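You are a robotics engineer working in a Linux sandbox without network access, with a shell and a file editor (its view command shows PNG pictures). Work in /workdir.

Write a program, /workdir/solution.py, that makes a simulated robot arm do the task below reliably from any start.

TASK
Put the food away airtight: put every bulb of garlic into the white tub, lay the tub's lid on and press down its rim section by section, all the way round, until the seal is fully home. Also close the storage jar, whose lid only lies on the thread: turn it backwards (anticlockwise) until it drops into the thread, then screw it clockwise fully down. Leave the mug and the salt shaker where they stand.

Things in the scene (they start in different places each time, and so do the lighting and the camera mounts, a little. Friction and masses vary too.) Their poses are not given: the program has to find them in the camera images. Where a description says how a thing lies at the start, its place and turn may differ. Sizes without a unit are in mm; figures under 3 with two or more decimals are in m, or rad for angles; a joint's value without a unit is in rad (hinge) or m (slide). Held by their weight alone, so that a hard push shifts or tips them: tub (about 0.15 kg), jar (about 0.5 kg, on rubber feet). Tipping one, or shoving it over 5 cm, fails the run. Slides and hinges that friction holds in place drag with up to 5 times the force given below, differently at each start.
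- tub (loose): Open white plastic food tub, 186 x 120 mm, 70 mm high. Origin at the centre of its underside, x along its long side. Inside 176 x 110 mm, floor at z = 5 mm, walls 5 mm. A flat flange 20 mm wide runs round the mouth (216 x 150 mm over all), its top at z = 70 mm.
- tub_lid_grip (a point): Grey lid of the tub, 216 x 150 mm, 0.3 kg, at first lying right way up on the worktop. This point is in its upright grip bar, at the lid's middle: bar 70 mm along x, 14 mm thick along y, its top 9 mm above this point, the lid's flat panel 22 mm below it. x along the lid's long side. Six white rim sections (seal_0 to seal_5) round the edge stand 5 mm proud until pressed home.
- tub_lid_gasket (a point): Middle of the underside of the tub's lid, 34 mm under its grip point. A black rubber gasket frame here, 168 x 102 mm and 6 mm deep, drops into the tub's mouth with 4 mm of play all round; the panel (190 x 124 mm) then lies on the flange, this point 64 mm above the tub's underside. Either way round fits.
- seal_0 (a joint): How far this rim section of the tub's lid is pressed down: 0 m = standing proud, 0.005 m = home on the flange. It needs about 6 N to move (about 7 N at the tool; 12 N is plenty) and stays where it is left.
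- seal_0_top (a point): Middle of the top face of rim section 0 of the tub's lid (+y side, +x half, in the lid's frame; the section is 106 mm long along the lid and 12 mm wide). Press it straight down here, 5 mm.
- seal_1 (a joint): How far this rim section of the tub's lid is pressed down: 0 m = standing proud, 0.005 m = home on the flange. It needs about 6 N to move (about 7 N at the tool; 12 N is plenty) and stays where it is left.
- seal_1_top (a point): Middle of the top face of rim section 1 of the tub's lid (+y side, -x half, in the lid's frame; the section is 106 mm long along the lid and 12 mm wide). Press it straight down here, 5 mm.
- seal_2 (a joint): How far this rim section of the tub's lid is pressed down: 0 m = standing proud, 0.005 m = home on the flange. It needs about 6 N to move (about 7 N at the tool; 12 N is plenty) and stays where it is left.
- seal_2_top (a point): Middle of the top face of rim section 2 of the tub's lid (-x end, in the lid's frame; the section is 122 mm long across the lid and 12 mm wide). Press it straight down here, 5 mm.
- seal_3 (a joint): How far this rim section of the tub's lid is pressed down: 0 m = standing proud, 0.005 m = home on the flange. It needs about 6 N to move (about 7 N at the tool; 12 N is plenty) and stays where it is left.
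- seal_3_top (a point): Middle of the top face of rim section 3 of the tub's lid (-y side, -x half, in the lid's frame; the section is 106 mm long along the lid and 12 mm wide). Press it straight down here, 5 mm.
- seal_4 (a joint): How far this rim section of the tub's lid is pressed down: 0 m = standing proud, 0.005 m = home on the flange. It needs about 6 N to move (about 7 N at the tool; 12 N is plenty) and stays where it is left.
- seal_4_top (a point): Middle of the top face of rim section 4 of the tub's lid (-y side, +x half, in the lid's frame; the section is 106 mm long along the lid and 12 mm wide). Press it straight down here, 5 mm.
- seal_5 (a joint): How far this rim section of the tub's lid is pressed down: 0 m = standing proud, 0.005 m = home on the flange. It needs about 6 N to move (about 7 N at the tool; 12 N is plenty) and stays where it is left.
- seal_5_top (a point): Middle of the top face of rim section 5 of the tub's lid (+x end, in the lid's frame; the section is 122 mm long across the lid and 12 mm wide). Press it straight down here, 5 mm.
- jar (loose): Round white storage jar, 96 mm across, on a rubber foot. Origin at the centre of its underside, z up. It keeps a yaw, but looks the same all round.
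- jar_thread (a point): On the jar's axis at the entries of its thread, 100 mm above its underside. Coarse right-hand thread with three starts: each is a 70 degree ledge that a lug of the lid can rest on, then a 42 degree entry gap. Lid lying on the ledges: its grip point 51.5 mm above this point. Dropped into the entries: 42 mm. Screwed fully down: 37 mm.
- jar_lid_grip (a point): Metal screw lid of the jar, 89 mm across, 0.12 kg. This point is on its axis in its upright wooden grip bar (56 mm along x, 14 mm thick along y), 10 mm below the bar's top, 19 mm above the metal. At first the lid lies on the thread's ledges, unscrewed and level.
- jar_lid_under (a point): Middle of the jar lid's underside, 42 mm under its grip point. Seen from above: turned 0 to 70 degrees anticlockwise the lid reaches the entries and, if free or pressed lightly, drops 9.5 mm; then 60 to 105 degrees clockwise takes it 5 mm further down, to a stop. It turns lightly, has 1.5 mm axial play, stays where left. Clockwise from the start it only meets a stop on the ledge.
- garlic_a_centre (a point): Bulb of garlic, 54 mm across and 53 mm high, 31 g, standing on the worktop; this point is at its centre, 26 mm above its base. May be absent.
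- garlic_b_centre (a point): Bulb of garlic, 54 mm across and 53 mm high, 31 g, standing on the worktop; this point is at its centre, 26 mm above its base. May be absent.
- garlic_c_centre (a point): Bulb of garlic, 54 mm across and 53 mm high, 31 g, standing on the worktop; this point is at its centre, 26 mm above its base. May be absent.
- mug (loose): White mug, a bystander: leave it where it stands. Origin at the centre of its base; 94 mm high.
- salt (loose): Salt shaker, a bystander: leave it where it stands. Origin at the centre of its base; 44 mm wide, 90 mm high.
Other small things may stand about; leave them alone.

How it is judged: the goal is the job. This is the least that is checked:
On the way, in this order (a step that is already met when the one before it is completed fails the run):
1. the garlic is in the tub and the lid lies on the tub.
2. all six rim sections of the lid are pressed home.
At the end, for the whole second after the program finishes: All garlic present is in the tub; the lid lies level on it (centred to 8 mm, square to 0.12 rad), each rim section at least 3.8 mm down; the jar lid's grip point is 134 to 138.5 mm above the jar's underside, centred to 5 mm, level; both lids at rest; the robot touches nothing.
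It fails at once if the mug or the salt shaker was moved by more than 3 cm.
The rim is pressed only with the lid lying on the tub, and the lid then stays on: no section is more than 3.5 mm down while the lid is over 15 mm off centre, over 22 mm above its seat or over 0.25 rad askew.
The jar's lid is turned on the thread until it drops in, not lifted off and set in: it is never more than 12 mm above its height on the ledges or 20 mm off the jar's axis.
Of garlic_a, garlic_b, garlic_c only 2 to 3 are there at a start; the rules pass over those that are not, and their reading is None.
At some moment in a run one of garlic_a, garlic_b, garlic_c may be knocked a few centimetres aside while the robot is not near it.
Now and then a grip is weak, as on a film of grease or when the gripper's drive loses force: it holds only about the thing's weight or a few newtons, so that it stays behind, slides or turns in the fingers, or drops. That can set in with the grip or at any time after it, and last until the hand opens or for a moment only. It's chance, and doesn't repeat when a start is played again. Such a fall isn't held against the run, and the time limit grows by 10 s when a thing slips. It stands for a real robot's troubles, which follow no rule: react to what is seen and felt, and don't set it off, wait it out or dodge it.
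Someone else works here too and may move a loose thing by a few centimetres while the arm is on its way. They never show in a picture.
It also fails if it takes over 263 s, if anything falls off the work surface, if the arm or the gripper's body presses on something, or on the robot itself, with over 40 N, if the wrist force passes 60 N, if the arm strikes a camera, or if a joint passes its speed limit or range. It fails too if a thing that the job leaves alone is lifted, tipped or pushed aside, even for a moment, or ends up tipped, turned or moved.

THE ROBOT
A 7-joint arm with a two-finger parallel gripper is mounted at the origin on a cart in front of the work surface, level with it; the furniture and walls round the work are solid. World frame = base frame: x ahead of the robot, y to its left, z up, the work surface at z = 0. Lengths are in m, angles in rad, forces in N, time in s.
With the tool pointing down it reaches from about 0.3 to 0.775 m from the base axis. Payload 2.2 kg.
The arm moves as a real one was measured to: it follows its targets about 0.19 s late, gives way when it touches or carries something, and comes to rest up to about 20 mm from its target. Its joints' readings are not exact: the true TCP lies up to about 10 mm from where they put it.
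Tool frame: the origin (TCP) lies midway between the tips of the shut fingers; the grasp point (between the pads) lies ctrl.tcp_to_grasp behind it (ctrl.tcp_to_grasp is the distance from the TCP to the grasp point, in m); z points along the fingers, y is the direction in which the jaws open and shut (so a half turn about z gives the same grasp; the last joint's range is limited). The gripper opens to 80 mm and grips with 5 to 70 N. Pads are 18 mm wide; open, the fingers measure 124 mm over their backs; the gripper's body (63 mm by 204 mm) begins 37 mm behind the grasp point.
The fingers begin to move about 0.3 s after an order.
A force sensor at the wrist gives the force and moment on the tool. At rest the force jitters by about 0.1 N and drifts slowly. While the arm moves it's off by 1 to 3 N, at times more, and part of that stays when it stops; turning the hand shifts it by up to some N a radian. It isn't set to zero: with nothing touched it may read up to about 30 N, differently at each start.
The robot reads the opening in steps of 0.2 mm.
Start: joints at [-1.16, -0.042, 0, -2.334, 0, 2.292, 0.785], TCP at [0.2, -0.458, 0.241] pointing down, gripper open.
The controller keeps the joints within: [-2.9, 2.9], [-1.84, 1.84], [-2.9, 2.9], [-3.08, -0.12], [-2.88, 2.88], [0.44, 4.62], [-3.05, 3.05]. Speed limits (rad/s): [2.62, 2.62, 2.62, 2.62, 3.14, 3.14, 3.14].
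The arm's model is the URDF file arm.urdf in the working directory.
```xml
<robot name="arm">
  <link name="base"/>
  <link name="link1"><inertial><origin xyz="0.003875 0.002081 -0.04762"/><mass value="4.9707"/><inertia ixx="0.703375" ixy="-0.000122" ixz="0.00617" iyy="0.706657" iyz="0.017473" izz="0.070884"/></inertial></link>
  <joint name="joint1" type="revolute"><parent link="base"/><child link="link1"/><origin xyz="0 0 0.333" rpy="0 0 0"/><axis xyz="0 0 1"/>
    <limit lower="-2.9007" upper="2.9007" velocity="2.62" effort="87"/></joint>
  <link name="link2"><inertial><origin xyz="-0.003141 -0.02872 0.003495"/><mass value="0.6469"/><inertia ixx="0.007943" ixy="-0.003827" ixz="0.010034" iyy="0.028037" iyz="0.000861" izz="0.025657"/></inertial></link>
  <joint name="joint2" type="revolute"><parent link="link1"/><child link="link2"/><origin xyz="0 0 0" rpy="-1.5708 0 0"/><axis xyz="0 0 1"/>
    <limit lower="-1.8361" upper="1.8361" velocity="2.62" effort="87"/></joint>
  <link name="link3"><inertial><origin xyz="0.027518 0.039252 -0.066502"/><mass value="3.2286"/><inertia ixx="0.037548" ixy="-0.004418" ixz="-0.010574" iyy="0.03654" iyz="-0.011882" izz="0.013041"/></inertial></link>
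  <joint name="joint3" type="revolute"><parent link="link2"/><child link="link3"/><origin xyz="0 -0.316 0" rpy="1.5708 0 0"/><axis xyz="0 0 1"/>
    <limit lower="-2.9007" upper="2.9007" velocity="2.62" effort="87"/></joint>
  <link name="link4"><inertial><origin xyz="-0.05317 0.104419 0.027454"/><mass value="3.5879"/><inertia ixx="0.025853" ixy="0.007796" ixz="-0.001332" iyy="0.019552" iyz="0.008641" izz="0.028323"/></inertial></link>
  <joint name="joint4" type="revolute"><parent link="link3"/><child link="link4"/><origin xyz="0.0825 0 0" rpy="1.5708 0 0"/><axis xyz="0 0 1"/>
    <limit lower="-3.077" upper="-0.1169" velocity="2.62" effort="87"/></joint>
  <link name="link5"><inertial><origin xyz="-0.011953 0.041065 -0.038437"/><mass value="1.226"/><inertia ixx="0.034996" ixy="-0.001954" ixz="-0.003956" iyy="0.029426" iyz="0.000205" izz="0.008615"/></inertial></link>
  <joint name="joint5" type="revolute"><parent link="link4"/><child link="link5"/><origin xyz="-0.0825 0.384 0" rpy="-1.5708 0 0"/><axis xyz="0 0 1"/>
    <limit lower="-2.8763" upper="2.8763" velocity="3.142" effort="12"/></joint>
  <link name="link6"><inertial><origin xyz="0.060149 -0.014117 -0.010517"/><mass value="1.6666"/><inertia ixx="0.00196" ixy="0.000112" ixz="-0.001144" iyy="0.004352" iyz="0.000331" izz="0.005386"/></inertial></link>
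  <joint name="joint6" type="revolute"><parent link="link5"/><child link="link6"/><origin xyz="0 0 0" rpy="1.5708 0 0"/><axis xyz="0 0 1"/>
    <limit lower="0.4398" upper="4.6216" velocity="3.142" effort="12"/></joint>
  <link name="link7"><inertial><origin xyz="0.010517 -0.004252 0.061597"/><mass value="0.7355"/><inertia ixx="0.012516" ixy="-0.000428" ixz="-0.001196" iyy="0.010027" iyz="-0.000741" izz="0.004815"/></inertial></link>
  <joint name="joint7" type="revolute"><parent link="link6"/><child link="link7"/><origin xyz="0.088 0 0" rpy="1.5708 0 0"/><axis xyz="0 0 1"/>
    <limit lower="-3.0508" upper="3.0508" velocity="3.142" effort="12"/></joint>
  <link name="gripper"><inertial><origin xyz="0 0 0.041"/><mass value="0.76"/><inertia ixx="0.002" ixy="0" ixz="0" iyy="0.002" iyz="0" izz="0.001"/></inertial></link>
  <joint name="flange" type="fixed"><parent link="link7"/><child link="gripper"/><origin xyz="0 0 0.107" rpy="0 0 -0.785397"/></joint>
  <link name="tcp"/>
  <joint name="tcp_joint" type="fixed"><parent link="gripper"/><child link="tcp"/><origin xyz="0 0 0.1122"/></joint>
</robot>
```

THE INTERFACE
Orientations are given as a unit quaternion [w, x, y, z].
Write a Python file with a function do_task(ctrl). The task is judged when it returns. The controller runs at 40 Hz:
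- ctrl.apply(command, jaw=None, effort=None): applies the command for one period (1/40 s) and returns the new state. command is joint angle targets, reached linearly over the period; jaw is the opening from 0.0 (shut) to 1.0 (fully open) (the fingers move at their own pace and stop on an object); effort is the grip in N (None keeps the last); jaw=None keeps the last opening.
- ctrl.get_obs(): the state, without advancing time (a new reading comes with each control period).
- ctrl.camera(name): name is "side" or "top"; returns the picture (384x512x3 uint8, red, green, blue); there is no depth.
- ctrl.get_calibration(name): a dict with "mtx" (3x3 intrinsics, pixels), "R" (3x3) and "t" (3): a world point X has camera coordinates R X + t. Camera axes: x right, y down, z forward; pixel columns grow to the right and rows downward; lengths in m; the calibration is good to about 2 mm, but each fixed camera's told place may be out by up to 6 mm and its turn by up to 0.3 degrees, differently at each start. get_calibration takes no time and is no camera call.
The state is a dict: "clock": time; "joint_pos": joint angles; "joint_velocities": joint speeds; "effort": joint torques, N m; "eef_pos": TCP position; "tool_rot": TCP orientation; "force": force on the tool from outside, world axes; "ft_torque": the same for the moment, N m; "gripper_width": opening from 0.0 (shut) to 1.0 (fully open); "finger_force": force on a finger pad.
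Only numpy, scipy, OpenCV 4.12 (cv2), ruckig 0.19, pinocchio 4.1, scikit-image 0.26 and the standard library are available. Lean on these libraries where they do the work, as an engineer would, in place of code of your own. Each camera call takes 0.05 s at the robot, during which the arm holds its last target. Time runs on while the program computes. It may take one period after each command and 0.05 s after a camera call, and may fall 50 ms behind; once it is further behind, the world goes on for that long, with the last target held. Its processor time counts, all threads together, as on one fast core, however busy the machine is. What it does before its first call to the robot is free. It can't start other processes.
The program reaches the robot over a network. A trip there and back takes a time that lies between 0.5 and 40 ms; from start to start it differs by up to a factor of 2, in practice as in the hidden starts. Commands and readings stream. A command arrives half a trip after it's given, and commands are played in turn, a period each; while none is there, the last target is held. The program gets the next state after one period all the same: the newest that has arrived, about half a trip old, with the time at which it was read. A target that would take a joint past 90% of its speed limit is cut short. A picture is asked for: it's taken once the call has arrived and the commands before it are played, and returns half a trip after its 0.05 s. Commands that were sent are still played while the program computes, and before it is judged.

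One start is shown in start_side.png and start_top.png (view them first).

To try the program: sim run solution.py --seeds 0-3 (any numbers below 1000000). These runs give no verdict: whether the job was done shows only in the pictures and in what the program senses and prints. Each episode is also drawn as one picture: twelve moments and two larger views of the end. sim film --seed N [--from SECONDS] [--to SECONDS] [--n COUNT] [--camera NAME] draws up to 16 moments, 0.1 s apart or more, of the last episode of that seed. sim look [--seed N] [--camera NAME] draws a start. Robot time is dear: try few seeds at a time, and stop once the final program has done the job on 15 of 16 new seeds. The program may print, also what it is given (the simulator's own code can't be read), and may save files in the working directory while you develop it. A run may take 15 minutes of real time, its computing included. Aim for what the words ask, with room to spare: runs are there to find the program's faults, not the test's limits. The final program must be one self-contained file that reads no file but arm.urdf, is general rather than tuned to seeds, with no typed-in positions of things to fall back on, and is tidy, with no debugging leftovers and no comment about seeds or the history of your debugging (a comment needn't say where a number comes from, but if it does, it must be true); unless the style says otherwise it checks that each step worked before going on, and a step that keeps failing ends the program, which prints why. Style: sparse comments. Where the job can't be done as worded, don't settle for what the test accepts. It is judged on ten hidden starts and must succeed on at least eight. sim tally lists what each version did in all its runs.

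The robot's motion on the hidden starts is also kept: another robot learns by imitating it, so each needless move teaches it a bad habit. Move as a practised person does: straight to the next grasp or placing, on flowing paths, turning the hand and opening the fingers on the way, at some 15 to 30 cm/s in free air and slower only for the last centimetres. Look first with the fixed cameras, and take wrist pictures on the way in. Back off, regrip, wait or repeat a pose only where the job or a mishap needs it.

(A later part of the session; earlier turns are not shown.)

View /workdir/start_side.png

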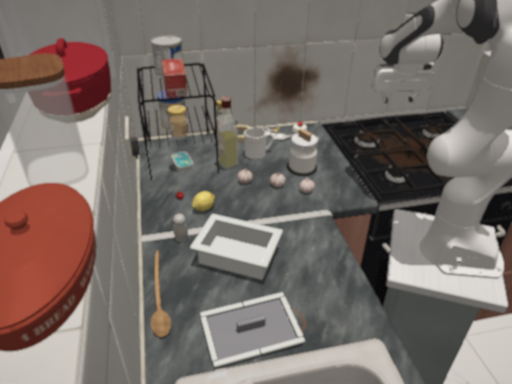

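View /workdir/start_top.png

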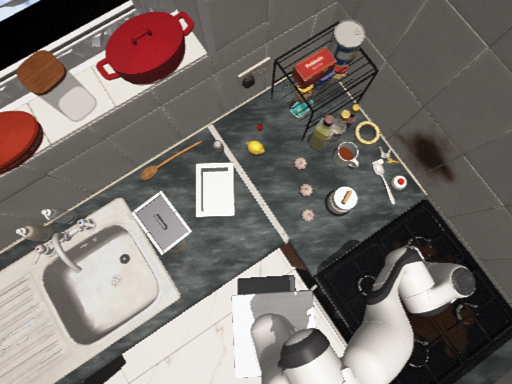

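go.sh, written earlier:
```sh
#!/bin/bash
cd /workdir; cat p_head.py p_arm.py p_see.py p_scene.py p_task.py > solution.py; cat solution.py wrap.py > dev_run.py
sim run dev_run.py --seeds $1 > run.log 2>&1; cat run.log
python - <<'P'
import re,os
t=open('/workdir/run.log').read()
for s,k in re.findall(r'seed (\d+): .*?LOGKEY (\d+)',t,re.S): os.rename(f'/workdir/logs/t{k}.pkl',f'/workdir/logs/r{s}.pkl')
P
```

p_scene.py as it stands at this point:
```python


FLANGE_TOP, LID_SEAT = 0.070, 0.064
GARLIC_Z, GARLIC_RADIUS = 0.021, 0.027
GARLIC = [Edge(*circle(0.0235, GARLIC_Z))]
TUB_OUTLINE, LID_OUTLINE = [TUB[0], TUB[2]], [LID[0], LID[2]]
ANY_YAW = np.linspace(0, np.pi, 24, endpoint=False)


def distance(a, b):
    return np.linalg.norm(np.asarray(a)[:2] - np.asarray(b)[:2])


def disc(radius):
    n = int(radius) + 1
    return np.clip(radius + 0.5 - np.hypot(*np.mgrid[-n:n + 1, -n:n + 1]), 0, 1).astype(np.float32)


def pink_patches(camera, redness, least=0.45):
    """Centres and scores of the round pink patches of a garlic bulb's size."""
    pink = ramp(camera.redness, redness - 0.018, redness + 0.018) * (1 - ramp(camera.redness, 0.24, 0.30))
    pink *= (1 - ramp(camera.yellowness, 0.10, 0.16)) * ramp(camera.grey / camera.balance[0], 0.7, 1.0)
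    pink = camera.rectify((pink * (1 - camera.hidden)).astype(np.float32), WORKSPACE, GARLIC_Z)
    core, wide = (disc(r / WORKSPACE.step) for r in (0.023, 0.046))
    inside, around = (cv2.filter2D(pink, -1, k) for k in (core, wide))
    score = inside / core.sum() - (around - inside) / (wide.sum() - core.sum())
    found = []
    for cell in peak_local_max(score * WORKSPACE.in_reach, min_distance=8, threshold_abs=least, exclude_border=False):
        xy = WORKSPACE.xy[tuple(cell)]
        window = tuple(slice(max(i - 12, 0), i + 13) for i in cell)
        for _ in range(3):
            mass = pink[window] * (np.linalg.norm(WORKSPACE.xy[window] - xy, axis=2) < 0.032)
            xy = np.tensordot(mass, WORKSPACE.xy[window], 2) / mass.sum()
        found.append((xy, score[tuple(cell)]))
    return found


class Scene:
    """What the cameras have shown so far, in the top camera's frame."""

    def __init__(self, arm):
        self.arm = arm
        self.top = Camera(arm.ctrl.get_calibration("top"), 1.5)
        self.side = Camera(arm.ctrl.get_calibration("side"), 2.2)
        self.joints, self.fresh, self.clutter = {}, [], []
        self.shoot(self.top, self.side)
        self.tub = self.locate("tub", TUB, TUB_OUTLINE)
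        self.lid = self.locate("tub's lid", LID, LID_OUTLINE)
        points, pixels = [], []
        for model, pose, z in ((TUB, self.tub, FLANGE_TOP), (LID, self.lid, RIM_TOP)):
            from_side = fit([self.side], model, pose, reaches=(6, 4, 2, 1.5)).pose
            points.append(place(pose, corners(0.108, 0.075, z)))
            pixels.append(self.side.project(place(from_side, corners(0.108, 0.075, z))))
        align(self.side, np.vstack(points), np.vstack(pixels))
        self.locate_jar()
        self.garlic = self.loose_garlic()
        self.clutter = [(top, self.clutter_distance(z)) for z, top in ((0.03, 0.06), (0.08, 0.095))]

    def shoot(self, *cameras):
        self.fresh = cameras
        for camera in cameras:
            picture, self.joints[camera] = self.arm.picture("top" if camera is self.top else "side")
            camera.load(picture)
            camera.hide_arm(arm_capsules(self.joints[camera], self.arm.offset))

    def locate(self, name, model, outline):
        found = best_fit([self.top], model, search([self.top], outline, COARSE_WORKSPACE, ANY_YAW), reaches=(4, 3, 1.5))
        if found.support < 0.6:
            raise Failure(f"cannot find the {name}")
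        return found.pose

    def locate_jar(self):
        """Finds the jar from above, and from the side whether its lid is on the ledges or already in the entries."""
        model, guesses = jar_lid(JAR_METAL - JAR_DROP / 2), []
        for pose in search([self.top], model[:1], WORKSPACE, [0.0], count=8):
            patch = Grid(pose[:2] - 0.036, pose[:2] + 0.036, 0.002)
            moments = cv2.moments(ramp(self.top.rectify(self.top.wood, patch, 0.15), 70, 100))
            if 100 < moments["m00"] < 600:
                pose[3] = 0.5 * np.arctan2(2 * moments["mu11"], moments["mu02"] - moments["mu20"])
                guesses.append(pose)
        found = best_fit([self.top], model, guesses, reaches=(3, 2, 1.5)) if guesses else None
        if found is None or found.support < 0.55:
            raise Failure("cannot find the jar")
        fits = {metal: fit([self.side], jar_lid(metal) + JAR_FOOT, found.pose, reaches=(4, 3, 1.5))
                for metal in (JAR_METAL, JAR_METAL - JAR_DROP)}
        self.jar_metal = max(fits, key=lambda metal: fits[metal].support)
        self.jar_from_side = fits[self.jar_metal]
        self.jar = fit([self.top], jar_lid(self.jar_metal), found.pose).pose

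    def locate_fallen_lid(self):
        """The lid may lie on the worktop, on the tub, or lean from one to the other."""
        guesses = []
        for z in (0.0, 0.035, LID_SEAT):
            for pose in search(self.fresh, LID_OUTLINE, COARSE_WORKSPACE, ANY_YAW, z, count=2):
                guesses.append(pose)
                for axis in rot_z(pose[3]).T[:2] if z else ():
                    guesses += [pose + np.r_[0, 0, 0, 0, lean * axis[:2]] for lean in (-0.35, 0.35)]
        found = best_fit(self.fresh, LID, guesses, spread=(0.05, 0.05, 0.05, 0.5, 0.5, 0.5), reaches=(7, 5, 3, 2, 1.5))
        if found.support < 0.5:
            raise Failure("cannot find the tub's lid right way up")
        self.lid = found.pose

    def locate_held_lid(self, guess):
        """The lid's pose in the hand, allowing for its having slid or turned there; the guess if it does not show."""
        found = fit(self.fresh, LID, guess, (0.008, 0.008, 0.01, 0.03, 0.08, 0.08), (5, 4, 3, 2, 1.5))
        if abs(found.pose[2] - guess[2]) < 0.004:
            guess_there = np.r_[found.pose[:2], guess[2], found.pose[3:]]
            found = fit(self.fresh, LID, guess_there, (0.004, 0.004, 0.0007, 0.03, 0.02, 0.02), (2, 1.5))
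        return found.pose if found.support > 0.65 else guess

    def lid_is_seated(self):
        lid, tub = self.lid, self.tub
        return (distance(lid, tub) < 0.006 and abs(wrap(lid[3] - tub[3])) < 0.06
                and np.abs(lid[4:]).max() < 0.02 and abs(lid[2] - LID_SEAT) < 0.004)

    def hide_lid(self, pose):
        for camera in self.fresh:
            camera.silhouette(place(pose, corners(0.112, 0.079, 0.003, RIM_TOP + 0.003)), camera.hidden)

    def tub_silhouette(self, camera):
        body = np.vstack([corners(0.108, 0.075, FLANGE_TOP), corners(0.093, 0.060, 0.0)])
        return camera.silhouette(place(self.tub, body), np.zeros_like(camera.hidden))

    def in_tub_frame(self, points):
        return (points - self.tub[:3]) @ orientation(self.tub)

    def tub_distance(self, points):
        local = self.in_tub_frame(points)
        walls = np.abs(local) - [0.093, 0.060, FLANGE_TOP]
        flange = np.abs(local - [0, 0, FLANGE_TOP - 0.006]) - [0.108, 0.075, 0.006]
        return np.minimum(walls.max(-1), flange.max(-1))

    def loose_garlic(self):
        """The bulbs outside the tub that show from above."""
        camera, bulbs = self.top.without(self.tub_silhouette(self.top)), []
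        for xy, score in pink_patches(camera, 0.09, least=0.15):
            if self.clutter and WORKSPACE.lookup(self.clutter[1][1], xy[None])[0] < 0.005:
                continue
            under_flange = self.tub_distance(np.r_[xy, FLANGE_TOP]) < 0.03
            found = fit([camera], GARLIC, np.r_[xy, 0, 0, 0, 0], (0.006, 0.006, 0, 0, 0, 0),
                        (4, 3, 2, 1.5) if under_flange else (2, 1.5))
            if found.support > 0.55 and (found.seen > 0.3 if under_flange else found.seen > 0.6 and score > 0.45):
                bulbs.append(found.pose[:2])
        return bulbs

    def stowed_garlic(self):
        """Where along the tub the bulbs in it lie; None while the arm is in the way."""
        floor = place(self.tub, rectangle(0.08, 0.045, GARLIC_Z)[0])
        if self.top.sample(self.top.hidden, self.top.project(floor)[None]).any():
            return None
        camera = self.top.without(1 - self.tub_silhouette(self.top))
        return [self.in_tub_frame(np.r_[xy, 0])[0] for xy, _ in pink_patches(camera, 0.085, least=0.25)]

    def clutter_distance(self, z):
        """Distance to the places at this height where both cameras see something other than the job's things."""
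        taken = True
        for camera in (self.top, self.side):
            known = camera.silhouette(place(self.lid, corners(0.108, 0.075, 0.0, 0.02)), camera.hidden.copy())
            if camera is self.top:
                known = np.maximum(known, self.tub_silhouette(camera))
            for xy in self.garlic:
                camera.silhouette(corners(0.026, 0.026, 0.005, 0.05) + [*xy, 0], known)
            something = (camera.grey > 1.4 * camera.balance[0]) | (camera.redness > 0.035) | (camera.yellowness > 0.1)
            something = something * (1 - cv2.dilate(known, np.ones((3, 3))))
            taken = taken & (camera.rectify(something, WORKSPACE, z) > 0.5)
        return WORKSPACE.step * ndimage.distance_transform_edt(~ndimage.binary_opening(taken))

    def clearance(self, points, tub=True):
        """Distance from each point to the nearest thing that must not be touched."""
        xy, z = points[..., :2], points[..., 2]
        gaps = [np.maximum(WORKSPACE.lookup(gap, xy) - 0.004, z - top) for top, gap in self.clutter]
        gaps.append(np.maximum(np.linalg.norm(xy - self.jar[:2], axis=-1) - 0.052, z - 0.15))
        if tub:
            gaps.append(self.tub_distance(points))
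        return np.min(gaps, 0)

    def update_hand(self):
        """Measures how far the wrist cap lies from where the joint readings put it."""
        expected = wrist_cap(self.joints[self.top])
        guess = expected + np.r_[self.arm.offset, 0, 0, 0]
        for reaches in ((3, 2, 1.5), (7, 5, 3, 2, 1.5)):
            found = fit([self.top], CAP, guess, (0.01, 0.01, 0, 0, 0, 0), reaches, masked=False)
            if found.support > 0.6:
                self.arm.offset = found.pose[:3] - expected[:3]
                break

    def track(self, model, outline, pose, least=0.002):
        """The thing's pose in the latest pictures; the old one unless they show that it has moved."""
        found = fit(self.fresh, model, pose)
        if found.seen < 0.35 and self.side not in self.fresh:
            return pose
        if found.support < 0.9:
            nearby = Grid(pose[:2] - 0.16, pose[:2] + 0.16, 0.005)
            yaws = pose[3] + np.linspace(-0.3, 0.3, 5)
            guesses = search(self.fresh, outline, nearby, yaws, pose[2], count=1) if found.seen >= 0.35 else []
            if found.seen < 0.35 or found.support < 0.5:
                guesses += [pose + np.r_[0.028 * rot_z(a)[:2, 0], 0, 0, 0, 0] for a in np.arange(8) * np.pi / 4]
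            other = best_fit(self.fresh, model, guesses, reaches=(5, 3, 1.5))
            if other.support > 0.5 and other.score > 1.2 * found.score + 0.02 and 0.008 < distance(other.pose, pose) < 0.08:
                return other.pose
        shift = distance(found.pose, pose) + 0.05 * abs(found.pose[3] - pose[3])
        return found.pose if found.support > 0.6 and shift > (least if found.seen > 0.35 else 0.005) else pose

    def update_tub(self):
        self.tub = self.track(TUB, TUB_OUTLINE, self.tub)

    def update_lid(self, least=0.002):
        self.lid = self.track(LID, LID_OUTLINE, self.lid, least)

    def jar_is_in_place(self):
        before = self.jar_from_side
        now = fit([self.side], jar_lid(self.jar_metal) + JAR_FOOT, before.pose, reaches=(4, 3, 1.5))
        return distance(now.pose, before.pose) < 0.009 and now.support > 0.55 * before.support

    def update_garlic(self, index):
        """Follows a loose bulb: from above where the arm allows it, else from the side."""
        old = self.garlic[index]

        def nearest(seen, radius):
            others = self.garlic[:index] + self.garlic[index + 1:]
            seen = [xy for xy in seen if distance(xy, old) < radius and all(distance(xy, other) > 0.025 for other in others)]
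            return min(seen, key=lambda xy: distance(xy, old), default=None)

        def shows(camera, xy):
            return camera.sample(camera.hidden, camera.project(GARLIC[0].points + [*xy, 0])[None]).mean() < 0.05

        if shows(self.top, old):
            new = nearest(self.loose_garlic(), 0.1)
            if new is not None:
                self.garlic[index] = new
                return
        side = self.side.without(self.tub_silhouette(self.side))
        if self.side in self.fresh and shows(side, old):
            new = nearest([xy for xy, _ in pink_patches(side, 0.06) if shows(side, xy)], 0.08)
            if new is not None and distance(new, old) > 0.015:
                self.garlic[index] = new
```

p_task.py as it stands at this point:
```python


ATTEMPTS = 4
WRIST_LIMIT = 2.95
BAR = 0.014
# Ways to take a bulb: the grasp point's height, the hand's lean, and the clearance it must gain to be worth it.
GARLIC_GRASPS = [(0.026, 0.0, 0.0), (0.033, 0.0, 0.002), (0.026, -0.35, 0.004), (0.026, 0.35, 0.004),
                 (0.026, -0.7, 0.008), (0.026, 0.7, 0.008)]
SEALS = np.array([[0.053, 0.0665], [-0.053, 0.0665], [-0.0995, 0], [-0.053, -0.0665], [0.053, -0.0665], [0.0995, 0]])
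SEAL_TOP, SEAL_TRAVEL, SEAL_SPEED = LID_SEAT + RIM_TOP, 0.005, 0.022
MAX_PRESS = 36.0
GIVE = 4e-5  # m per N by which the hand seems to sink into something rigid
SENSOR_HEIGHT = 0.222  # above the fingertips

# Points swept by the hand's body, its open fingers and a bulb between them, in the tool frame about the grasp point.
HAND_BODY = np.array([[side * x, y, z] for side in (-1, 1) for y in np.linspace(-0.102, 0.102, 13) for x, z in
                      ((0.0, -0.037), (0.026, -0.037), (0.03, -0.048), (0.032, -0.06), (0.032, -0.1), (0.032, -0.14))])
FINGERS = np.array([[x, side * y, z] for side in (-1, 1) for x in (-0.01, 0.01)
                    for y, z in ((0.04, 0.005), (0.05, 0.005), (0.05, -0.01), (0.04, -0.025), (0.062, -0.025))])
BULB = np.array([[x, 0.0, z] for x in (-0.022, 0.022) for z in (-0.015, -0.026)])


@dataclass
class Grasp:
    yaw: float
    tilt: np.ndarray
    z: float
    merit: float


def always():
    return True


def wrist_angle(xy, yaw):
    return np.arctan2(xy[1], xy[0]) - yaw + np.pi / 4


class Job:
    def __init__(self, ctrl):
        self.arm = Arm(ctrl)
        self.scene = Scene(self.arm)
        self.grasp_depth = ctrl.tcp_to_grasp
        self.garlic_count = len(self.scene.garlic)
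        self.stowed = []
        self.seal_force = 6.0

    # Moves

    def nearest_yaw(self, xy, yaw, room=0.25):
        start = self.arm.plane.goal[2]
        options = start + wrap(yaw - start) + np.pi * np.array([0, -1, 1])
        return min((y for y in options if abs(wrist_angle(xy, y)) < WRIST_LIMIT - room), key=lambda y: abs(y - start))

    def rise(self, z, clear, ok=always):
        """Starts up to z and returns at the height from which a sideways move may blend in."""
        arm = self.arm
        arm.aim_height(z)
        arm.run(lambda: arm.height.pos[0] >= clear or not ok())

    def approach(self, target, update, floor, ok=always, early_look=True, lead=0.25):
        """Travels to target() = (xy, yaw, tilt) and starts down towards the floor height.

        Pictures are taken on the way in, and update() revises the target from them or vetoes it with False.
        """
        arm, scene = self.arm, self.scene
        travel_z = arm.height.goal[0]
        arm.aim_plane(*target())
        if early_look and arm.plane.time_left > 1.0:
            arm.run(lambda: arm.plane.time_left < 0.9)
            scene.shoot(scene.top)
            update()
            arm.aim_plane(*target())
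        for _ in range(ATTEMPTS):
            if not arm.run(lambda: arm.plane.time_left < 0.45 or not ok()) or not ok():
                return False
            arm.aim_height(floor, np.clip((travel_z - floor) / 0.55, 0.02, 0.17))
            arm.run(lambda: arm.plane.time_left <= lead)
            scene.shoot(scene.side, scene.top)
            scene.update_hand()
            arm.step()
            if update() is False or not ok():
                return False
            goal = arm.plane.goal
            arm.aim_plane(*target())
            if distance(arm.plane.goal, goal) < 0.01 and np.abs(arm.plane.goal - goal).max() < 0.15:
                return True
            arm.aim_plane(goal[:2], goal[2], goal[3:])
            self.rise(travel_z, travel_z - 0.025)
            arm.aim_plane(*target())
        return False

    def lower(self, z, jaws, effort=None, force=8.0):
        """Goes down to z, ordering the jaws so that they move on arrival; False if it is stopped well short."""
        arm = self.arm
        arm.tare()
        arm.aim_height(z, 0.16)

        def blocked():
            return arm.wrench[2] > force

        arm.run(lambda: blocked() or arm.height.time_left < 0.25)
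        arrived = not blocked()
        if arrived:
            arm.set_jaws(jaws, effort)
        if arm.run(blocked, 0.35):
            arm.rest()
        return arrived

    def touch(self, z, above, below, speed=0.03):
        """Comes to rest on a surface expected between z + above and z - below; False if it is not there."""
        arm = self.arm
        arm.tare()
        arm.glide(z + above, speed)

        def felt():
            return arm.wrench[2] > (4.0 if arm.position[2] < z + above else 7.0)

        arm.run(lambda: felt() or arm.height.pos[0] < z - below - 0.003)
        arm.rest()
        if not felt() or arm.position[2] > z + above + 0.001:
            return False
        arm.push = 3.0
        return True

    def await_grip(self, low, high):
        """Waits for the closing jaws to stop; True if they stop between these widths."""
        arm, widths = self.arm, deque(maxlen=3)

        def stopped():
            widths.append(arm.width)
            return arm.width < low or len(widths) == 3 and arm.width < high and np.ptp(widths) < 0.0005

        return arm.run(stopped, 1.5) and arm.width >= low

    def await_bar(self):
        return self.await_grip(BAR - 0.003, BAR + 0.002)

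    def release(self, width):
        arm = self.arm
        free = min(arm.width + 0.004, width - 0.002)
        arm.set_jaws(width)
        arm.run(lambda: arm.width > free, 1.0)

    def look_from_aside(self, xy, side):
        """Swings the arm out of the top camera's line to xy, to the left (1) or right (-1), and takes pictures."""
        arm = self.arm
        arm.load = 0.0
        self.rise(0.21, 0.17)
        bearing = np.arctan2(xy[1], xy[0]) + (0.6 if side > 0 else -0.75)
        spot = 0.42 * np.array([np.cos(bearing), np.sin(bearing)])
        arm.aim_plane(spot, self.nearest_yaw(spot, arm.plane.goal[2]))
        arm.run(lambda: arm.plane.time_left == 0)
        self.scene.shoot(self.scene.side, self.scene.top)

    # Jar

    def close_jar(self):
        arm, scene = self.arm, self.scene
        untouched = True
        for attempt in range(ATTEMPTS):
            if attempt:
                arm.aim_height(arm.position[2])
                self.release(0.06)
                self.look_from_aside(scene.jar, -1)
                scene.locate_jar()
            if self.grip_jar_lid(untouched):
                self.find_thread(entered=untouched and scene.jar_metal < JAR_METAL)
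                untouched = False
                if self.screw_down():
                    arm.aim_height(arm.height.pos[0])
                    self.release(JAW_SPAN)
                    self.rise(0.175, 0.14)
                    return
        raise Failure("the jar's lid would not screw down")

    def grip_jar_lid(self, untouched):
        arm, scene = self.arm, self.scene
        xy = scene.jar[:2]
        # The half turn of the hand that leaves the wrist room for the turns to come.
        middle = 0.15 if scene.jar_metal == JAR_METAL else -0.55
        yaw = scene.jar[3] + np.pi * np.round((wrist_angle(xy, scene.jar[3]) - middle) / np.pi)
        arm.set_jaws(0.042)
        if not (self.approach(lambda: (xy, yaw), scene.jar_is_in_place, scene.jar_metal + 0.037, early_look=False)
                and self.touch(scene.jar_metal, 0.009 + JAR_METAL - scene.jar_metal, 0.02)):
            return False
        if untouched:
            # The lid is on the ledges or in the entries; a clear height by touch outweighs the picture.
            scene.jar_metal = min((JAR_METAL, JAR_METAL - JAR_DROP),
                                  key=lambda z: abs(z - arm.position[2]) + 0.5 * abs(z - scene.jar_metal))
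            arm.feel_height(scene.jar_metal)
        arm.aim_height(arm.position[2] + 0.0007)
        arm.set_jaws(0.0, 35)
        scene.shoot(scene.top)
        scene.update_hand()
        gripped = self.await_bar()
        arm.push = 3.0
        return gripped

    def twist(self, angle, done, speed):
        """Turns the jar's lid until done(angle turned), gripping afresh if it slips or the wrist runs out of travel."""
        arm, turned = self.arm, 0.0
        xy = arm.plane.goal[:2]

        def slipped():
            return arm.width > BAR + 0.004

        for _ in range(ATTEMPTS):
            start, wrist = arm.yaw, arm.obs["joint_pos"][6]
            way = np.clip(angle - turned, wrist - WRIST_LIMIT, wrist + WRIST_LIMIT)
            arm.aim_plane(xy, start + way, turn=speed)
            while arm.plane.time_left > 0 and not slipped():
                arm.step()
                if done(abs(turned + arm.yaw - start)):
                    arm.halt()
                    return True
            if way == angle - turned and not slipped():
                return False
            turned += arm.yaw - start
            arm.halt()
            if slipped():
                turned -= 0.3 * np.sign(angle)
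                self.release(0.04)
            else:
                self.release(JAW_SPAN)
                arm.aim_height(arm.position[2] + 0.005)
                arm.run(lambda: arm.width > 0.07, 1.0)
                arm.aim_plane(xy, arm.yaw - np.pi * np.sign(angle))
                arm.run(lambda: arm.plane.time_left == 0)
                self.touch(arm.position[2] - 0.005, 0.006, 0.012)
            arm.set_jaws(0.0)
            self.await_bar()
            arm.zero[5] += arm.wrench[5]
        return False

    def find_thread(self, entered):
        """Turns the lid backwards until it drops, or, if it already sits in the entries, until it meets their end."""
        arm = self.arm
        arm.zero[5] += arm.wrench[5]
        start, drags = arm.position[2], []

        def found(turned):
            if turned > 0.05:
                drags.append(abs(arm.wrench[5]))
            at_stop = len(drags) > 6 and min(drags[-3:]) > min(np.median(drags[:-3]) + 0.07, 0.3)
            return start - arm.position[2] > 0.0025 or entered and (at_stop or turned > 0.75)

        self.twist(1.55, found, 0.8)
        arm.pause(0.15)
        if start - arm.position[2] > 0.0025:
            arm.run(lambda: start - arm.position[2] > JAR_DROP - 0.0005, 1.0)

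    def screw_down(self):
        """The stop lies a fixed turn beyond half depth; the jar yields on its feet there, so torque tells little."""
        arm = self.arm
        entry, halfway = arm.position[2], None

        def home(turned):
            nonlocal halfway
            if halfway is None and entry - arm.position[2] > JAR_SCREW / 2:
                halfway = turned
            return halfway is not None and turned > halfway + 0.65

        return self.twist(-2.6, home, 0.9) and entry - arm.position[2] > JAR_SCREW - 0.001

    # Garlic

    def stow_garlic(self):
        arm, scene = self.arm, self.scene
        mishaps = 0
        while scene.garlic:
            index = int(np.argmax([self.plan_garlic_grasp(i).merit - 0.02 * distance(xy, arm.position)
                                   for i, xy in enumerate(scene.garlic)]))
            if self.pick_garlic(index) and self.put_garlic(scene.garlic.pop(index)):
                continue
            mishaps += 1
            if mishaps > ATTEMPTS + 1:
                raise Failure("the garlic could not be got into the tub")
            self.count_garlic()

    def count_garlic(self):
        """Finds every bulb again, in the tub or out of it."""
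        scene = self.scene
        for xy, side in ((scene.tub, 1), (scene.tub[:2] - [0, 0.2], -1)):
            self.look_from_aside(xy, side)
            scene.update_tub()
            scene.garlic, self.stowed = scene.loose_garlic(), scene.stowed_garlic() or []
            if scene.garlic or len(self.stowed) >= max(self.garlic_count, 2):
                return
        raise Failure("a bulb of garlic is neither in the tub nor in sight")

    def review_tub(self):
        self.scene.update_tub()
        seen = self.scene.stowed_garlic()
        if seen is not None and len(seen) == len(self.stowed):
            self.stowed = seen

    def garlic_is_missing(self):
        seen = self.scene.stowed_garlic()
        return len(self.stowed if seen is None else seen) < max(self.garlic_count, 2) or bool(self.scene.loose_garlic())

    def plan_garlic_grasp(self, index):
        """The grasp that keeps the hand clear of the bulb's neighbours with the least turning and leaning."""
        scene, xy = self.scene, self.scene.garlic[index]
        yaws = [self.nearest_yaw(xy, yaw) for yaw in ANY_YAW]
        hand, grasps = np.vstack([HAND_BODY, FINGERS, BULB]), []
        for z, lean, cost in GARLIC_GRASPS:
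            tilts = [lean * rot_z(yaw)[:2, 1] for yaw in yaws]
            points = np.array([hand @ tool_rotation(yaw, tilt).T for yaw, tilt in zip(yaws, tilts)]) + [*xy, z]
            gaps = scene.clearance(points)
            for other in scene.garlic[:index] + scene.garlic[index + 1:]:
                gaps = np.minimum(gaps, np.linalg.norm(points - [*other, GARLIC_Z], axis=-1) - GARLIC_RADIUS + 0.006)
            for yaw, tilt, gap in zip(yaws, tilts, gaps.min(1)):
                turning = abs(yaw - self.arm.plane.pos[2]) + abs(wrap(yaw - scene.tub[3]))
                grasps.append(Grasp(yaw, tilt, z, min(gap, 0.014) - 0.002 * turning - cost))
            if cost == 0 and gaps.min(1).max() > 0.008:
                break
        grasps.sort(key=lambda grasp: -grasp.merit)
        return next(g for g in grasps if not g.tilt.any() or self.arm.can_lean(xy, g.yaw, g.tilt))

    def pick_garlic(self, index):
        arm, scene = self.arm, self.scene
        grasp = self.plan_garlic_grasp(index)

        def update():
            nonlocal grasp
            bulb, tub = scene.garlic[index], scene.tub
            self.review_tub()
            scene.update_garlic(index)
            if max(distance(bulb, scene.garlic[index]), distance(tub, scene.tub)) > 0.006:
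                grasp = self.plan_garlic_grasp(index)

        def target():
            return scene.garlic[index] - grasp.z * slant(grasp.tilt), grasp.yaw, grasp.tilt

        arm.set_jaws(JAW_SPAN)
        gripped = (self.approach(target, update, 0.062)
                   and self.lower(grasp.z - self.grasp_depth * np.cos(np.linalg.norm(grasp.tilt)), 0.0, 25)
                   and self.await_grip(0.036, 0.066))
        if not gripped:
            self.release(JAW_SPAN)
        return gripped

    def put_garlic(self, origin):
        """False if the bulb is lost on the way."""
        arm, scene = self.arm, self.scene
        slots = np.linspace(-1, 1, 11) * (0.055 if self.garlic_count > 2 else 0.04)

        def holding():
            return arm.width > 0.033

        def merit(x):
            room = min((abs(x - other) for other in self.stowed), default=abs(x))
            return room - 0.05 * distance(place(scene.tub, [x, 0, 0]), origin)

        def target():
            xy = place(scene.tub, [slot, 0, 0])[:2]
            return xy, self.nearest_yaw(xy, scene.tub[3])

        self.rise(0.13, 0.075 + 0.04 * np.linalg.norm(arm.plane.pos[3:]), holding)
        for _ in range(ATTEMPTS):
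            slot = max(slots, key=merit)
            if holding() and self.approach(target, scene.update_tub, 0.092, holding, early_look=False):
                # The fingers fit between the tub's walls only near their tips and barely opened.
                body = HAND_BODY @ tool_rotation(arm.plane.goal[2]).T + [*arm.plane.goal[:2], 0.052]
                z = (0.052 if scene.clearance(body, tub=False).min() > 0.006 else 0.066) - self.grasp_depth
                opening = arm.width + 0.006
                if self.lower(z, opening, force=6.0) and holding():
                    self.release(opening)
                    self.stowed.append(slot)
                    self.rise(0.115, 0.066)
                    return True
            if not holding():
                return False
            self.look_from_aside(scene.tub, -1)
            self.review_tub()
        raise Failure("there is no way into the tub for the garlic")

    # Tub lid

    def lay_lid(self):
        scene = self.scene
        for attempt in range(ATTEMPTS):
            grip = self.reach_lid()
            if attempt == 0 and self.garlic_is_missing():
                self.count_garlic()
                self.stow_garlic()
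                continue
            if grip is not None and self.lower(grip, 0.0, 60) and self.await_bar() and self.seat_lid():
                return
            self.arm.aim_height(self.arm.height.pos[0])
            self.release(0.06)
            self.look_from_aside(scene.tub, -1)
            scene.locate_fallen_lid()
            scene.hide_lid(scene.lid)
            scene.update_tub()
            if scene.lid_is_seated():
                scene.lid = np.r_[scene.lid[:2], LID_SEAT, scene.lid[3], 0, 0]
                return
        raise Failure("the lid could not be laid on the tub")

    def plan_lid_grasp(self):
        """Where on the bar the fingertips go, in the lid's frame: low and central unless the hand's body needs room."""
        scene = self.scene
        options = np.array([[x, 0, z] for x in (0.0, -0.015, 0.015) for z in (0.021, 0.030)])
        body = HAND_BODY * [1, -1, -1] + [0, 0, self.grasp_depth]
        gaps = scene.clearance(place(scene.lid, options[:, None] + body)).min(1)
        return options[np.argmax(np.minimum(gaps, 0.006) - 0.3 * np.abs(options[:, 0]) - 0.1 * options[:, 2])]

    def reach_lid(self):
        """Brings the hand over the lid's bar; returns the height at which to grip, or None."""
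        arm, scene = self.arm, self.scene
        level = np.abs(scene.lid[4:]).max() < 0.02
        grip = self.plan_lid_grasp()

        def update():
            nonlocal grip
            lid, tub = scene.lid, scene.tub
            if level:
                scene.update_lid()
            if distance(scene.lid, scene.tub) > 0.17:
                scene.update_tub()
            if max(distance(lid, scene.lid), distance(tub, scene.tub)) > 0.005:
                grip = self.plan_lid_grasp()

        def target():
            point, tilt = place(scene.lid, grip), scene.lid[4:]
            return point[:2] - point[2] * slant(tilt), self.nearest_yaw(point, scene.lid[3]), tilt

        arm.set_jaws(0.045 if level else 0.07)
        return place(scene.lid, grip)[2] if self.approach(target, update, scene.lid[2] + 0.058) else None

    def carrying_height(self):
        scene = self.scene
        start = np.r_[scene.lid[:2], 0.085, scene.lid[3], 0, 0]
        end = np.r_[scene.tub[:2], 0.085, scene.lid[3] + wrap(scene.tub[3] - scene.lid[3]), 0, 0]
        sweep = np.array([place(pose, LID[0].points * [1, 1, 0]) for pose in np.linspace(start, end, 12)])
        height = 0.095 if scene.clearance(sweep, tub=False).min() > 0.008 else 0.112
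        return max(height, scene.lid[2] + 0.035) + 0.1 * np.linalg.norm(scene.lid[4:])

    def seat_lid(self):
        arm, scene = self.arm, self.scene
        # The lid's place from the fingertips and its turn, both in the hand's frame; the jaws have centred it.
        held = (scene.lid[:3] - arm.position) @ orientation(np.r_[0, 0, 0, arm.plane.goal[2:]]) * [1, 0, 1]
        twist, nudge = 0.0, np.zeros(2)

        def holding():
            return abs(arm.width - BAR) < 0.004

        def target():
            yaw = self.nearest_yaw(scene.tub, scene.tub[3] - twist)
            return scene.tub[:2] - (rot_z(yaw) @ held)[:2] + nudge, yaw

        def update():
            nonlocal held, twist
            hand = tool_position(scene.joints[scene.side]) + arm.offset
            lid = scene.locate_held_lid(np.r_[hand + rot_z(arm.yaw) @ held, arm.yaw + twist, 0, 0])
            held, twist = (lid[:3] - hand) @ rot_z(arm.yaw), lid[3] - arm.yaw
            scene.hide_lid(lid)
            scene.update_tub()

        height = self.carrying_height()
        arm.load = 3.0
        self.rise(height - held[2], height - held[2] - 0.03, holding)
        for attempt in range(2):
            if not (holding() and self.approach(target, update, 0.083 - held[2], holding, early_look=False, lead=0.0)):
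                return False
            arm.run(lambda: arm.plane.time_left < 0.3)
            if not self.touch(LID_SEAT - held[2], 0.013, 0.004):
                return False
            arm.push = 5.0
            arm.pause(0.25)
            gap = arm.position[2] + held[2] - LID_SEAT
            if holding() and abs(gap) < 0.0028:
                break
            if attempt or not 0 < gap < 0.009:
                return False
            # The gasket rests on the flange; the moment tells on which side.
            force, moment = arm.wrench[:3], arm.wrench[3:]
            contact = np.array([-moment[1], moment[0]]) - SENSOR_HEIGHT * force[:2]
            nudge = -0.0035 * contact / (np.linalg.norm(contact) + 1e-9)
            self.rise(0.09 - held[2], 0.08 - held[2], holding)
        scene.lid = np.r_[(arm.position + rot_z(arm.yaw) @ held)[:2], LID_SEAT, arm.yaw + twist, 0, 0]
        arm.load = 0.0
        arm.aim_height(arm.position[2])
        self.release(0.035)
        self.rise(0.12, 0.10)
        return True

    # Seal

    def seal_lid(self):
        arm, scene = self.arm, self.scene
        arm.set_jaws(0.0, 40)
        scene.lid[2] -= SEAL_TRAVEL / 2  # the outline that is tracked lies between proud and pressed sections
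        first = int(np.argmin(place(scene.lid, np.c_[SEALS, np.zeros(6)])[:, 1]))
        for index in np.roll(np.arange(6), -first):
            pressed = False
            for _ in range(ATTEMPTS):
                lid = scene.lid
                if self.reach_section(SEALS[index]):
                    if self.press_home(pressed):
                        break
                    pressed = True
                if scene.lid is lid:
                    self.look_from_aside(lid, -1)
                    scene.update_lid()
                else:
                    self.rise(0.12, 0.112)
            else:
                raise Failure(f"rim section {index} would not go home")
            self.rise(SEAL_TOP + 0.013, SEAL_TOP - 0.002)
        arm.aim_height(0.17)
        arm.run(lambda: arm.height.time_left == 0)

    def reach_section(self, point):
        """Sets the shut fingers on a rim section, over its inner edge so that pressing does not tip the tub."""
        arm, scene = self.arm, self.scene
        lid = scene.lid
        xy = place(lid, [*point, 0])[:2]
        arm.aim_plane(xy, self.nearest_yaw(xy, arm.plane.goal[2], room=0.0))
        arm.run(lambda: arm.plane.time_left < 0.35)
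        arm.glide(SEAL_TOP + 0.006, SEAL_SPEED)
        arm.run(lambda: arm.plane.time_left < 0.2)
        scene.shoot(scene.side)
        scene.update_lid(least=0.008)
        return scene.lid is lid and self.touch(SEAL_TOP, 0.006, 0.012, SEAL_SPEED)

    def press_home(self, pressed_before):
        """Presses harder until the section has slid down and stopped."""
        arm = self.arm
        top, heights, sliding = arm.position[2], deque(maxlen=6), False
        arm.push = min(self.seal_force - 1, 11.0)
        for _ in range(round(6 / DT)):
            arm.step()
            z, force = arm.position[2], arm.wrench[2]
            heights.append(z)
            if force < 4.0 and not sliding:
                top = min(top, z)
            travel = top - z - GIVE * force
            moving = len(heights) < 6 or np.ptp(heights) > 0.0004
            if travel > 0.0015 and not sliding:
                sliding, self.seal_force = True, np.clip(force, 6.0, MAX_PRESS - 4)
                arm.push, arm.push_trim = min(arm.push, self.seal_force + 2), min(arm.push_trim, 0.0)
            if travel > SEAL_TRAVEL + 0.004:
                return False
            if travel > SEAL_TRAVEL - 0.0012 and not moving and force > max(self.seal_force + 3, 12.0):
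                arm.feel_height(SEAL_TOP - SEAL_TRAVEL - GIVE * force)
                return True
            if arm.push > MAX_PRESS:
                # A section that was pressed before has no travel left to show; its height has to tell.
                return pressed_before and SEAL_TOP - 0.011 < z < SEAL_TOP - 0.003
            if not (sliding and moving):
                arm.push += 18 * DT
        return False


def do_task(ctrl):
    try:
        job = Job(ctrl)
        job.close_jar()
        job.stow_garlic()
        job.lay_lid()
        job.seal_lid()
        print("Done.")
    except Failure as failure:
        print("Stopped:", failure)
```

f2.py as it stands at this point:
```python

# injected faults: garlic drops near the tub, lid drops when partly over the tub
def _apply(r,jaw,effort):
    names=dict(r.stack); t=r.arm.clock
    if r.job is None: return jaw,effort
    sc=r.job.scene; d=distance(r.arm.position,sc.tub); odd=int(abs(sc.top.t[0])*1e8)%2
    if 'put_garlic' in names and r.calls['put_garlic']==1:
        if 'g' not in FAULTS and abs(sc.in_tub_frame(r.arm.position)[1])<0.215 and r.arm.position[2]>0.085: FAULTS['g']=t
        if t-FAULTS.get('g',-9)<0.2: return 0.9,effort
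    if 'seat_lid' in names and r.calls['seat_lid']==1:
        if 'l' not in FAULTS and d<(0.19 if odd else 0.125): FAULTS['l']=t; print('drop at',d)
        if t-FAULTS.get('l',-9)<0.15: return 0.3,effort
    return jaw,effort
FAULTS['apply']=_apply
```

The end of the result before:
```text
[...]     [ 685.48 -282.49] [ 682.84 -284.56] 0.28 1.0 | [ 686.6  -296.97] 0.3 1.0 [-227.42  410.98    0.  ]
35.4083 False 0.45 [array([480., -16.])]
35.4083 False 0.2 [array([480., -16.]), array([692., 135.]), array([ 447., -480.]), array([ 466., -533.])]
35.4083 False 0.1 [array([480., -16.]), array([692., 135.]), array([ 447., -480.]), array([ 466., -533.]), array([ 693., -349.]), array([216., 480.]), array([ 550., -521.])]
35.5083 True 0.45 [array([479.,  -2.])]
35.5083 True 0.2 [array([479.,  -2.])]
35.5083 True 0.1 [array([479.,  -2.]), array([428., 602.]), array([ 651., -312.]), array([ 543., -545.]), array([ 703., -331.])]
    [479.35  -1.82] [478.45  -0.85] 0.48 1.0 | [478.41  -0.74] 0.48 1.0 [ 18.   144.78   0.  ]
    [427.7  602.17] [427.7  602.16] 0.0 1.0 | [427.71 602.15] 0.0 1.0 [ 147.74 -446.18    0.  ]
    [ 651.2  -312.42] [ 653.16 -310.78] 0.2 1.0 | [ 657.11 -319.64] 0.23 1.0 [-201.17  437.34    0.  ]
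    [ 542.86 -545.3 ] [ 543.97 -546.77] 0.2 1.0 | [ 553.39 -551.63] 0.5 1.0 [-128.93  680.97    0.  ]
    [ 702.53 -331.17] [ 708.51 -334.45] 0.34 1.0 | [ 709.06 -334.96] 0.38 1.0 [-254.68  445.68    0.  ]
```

```bash
cd /workdir && sed -n 1,14p t_scene.py; cat > t_gs.py <<'E'
exec(open('rp.py').read())
import glob,re
rows=[]
def collect(sc,im,tag):
    cam=sc.top.without(sc.tub_silhouette(sc.top))
    for xy,score in pink_patches(cam,.09,.15):
        near=sc.tub_distance(np.r_[xy,FLANGE_TOP])<.03
        f=fit([cam],GARLIC,np.r_[xy,0,0,0,0],(.006,.006,0,0,0,0),(4,3,2,1.5) if near else (2,1.5))
        cl=WORKSPACE.lookup(sc.clutter[1][1],xy[None])[0]
        if f.seen<.3: continue
        c=cam.project(np.r_[xy,.02]).astype(int); t=im[max(c[1]-16,0):c[1]+16,max(c[0]-16,0):c[0]+16,::-1]
        rows.append((score,f.support,f.seen,cl,tag,xy,cv2.resize(t,(96,96),interpolation=cv2.INTER_CUBIC)))
for fn in sorted(glob.glob('logs/r*.pkl')):
    seed=int(re.findall(r'\d+',fn)[0]); d=pickle.load(open(fn,'rb')); a=B(d)
    try: sc=Scene(a)
    except Exception as e: print(seed,e); continue
    collect(sc,d['pics'][0][3],'%d@0'%seed)
    for sc,a,cam in replay(seed):
        if cam is sc.top: collect(sc,a.d['pics'][a.k-1][3],'%d@%.0f'%(seed,a.clock))
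pickle.dump(rows,open('gs.pkl','wb'))
print(len(rows))
sel=[r for r in rows if not(r[0]>.62 and r[1]>.62)]
u=[]
for r in sorted(sel,key=lambda r:-r[0]):
    if sum(1 for q in u if q[4].split('@')[0]==r[4].split('@')[0] and np.linalg.norm(q[5]-r[5])<.02)<1: u.append(r)
print(len(sel),len(u)); T=[]
for r in u[:72]:
    t=np.vstack([r[6],np.zeros((34,96,3),np.uint8)]); cv2.putText(t,'%.2f %.2f %.1f'%r[:3],(0,109),0,.38,(0,255,255),1); cv2.putText(t,'%s c%.0f'%(r[4],1e3*r[3]),(0,124),0,.38,(0,255,255),1); T.append(t)
T+=[T[0]*0]*(-len(T)%12)
cv2.imwrite('pics/gs.png',np.vstack([np.hstack(T[i:i+12]) for i in range(0,len(T),12)]))
E
python t_gs.py
```

View /workdir/pics/gs.png

```text
import time,sys
for f in('p_head.py','p_arm.py','p_see.py','p_scene.py'): exec(open(f).read())
from dev import load
np.set_printoptions(precision=3,suppress=True,linewidth=200)
class A:
    def __init__(s,d): s.d=d;s.ctrl=s;s.offset=np.zeros(3);s.clock=0
    def get_calibration(s,n): return s.d['cal_'+n]
    def picture(s,n): return s.d[n][0],s.d['obs']['joint_pos']
if __name__=='__main__':
  for i in range(20):
    d=load(i);t0=time.process_time(); sc=Scene(A(d)); t1=time.process_time()
    g=[]
    print(i,'%.2f'%(t1-t0),sc.tub[[0,1,3]],sc.lid[[0,1,3]],sc.jar[[0,1,3]],((sc.jar_from_side.pose-sc.jar)[:2]*1e3).round(),'%.2f'%sc.jar_from_side.support,len(sc.garlic),len(sc.loose_garlic()),np.array([ (1e3*min((x-y for y in sc.garlic),key=np.linalg.norm)).round() for x in g]).ravel())
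1002
750 83
```

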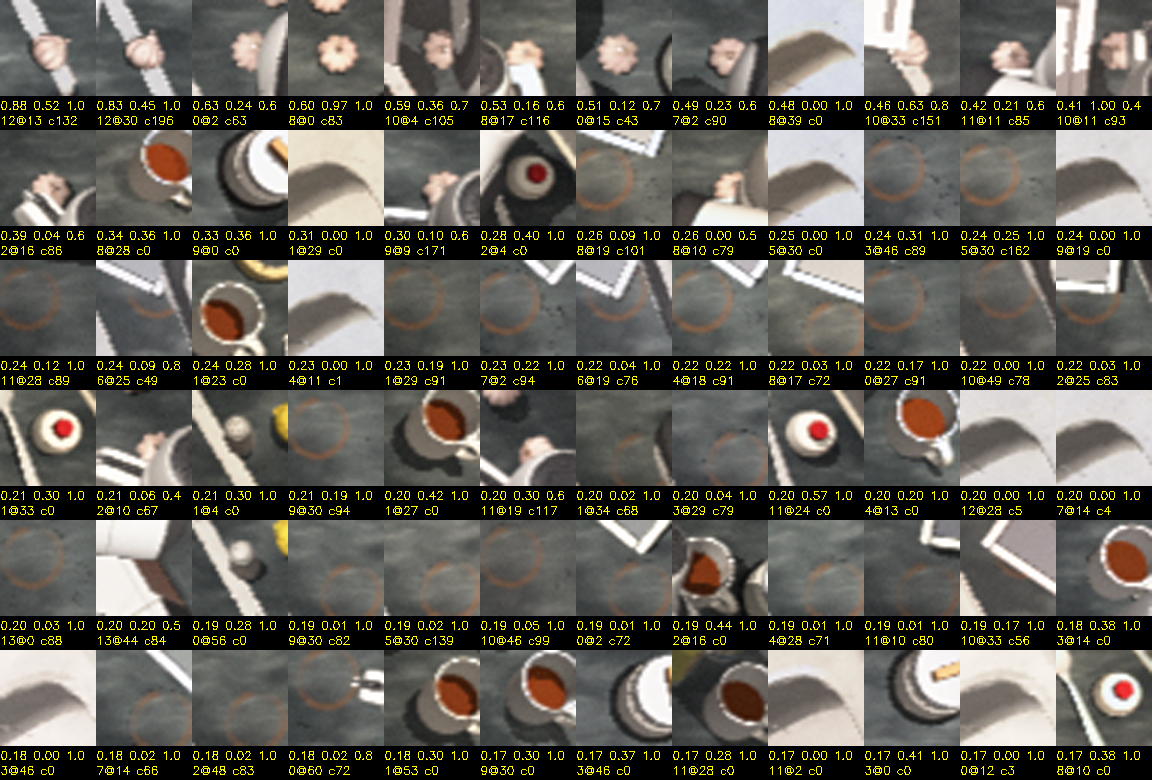

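```bash
cd /workdir && python - <<'E'
def sub(f,a,b,n=1):
    s=open(f).read(); assert s.count(a)==n,(f,a,s.count(a)); open(f,'w').write(s.replace(a,b))
sub('p_scene.py','''            under_flange = self.tub_distance(np.r_[xy, FLANGE_TOP]) < 0.03
            found = fit([camera], GARLIC, np.r_[xy, 0, 0, 0, 0], (0.006, 0.006, 0, 0, 0, 0),
                        (4, 3, 2, 1.5) if under_flange else (2, 1.5))
            if found.support > 0.55 and (found.seen > 0.3 if under_flange else found.seen > 0.6 and score > 0.45):
''','''            under_flange = self.tub_distance(np.r_[xy, FLANGE_TOP]) < 0.03
            reaches, evidence, seen = ((4, 3, 2, 1.5), 0.85, 0.3) if under_flange else ((2, 1.5), 1.05, 0.6)
            found = fit([camera], GARLIC, np.r_[xy, 0, 0, 0, 0], (0.006, 0.006, 0, 0, 0, 0), reaches)
            if score + found.support > evidence and found.seen > seen:
''')
sub('p_task.py','self.twist(1.55, found','self.twist(1.45, found')
sub('f2.py',"(0.19 if odd else 0.125)","0.215")
sub('f2.py',"    return jaw,effort\nFAULTS","    if 'seat_lid' in names and r.calls['seat_lid']==2:\n        if 'm' not in FAULTS and d<0.012: FAULTS['m']=t\n        if t-FAULTS.get('m',-9)<0.15: return 0.3,effort\n    return jaw,effort\nFAULTS")
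E
python t_scene.py | awk '{print $(NF-2),$(NF-1)}' | tr '\n' ';'; ./go.sh 12 f2.py
```

```text
3 3;2 2;3 3;2 2;3 3;3 3;3 3;2 2;2 2;3 3;2 2;3 3;3 3;3 3;3 3;2 2;3 3;2 2;2 2;2 2;seed 12: ran (36.9 s, 0.33 s of it while the program computed)
  peaks (forces smoothed over 0.04 s; joint_speed as a share of its limit): {'wrist_N': 7.84, 'joint_speed': 0.47}; upsets: ['garlic_a knocked at 14.6 s']
  printed:
      3.73  touch -> True off -1.0
      4.43 grip_jar_lid -> True z 123.5 dz -110.6 dyaw 2.83 w 13.8
      5.48 find_thread -> None z 123.4 dz -0.1 dyaw 0.60 w 13.8
      7.81 screw_down -> True z 118.4 dz -5.0 dyaw -1.86 w 13.8
     11.19 pick_garlic -> True z 17.2 dz -108.4 dyaw -0.19 w 51.1
     13.88 put_garlic -> False z 42.9 dz 25.7 dyaw -0.26 w 1.1
     16.33  look_from_aside -> None z 209.9 dz 167.0 dyaw 0.00 w 46.6
     16.33 count_garlic [[ 550.5 -100.7]
     [ 642.4 -101.3]] []
     20.23 pick_garlic -> True z 17.0 dz -193.0 dyaw -0.13 w 49.1
     23.26 put_garlic -> True z 50.0 dz 33.1 dyaw 0.13 w 55.0
     25.79 pick_garlic -> True z 16.4 dz -33.6 dyaw 0.01 w 50.2
     29.07 put_garlic -> True z 51.2 dz 34.8 dyaw -0.01 w 56.1
     30.43 garlic_is_missing True [ 60. -52.]
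     32.56  look_from_aside -> None z 210.5 dz 114.3 dyaw -0.01 w 45.0
     35.51  look_from_aside -> None z 210.7 dz 0.2 dyaw -0.00 w 45.0
    Stopped: a bulb of garlic is neither in the tub nor in sight
    LOGKEY 02088860
seed 12 drawn, picture: /workdir/pics/film_38_12.png
1 run
```

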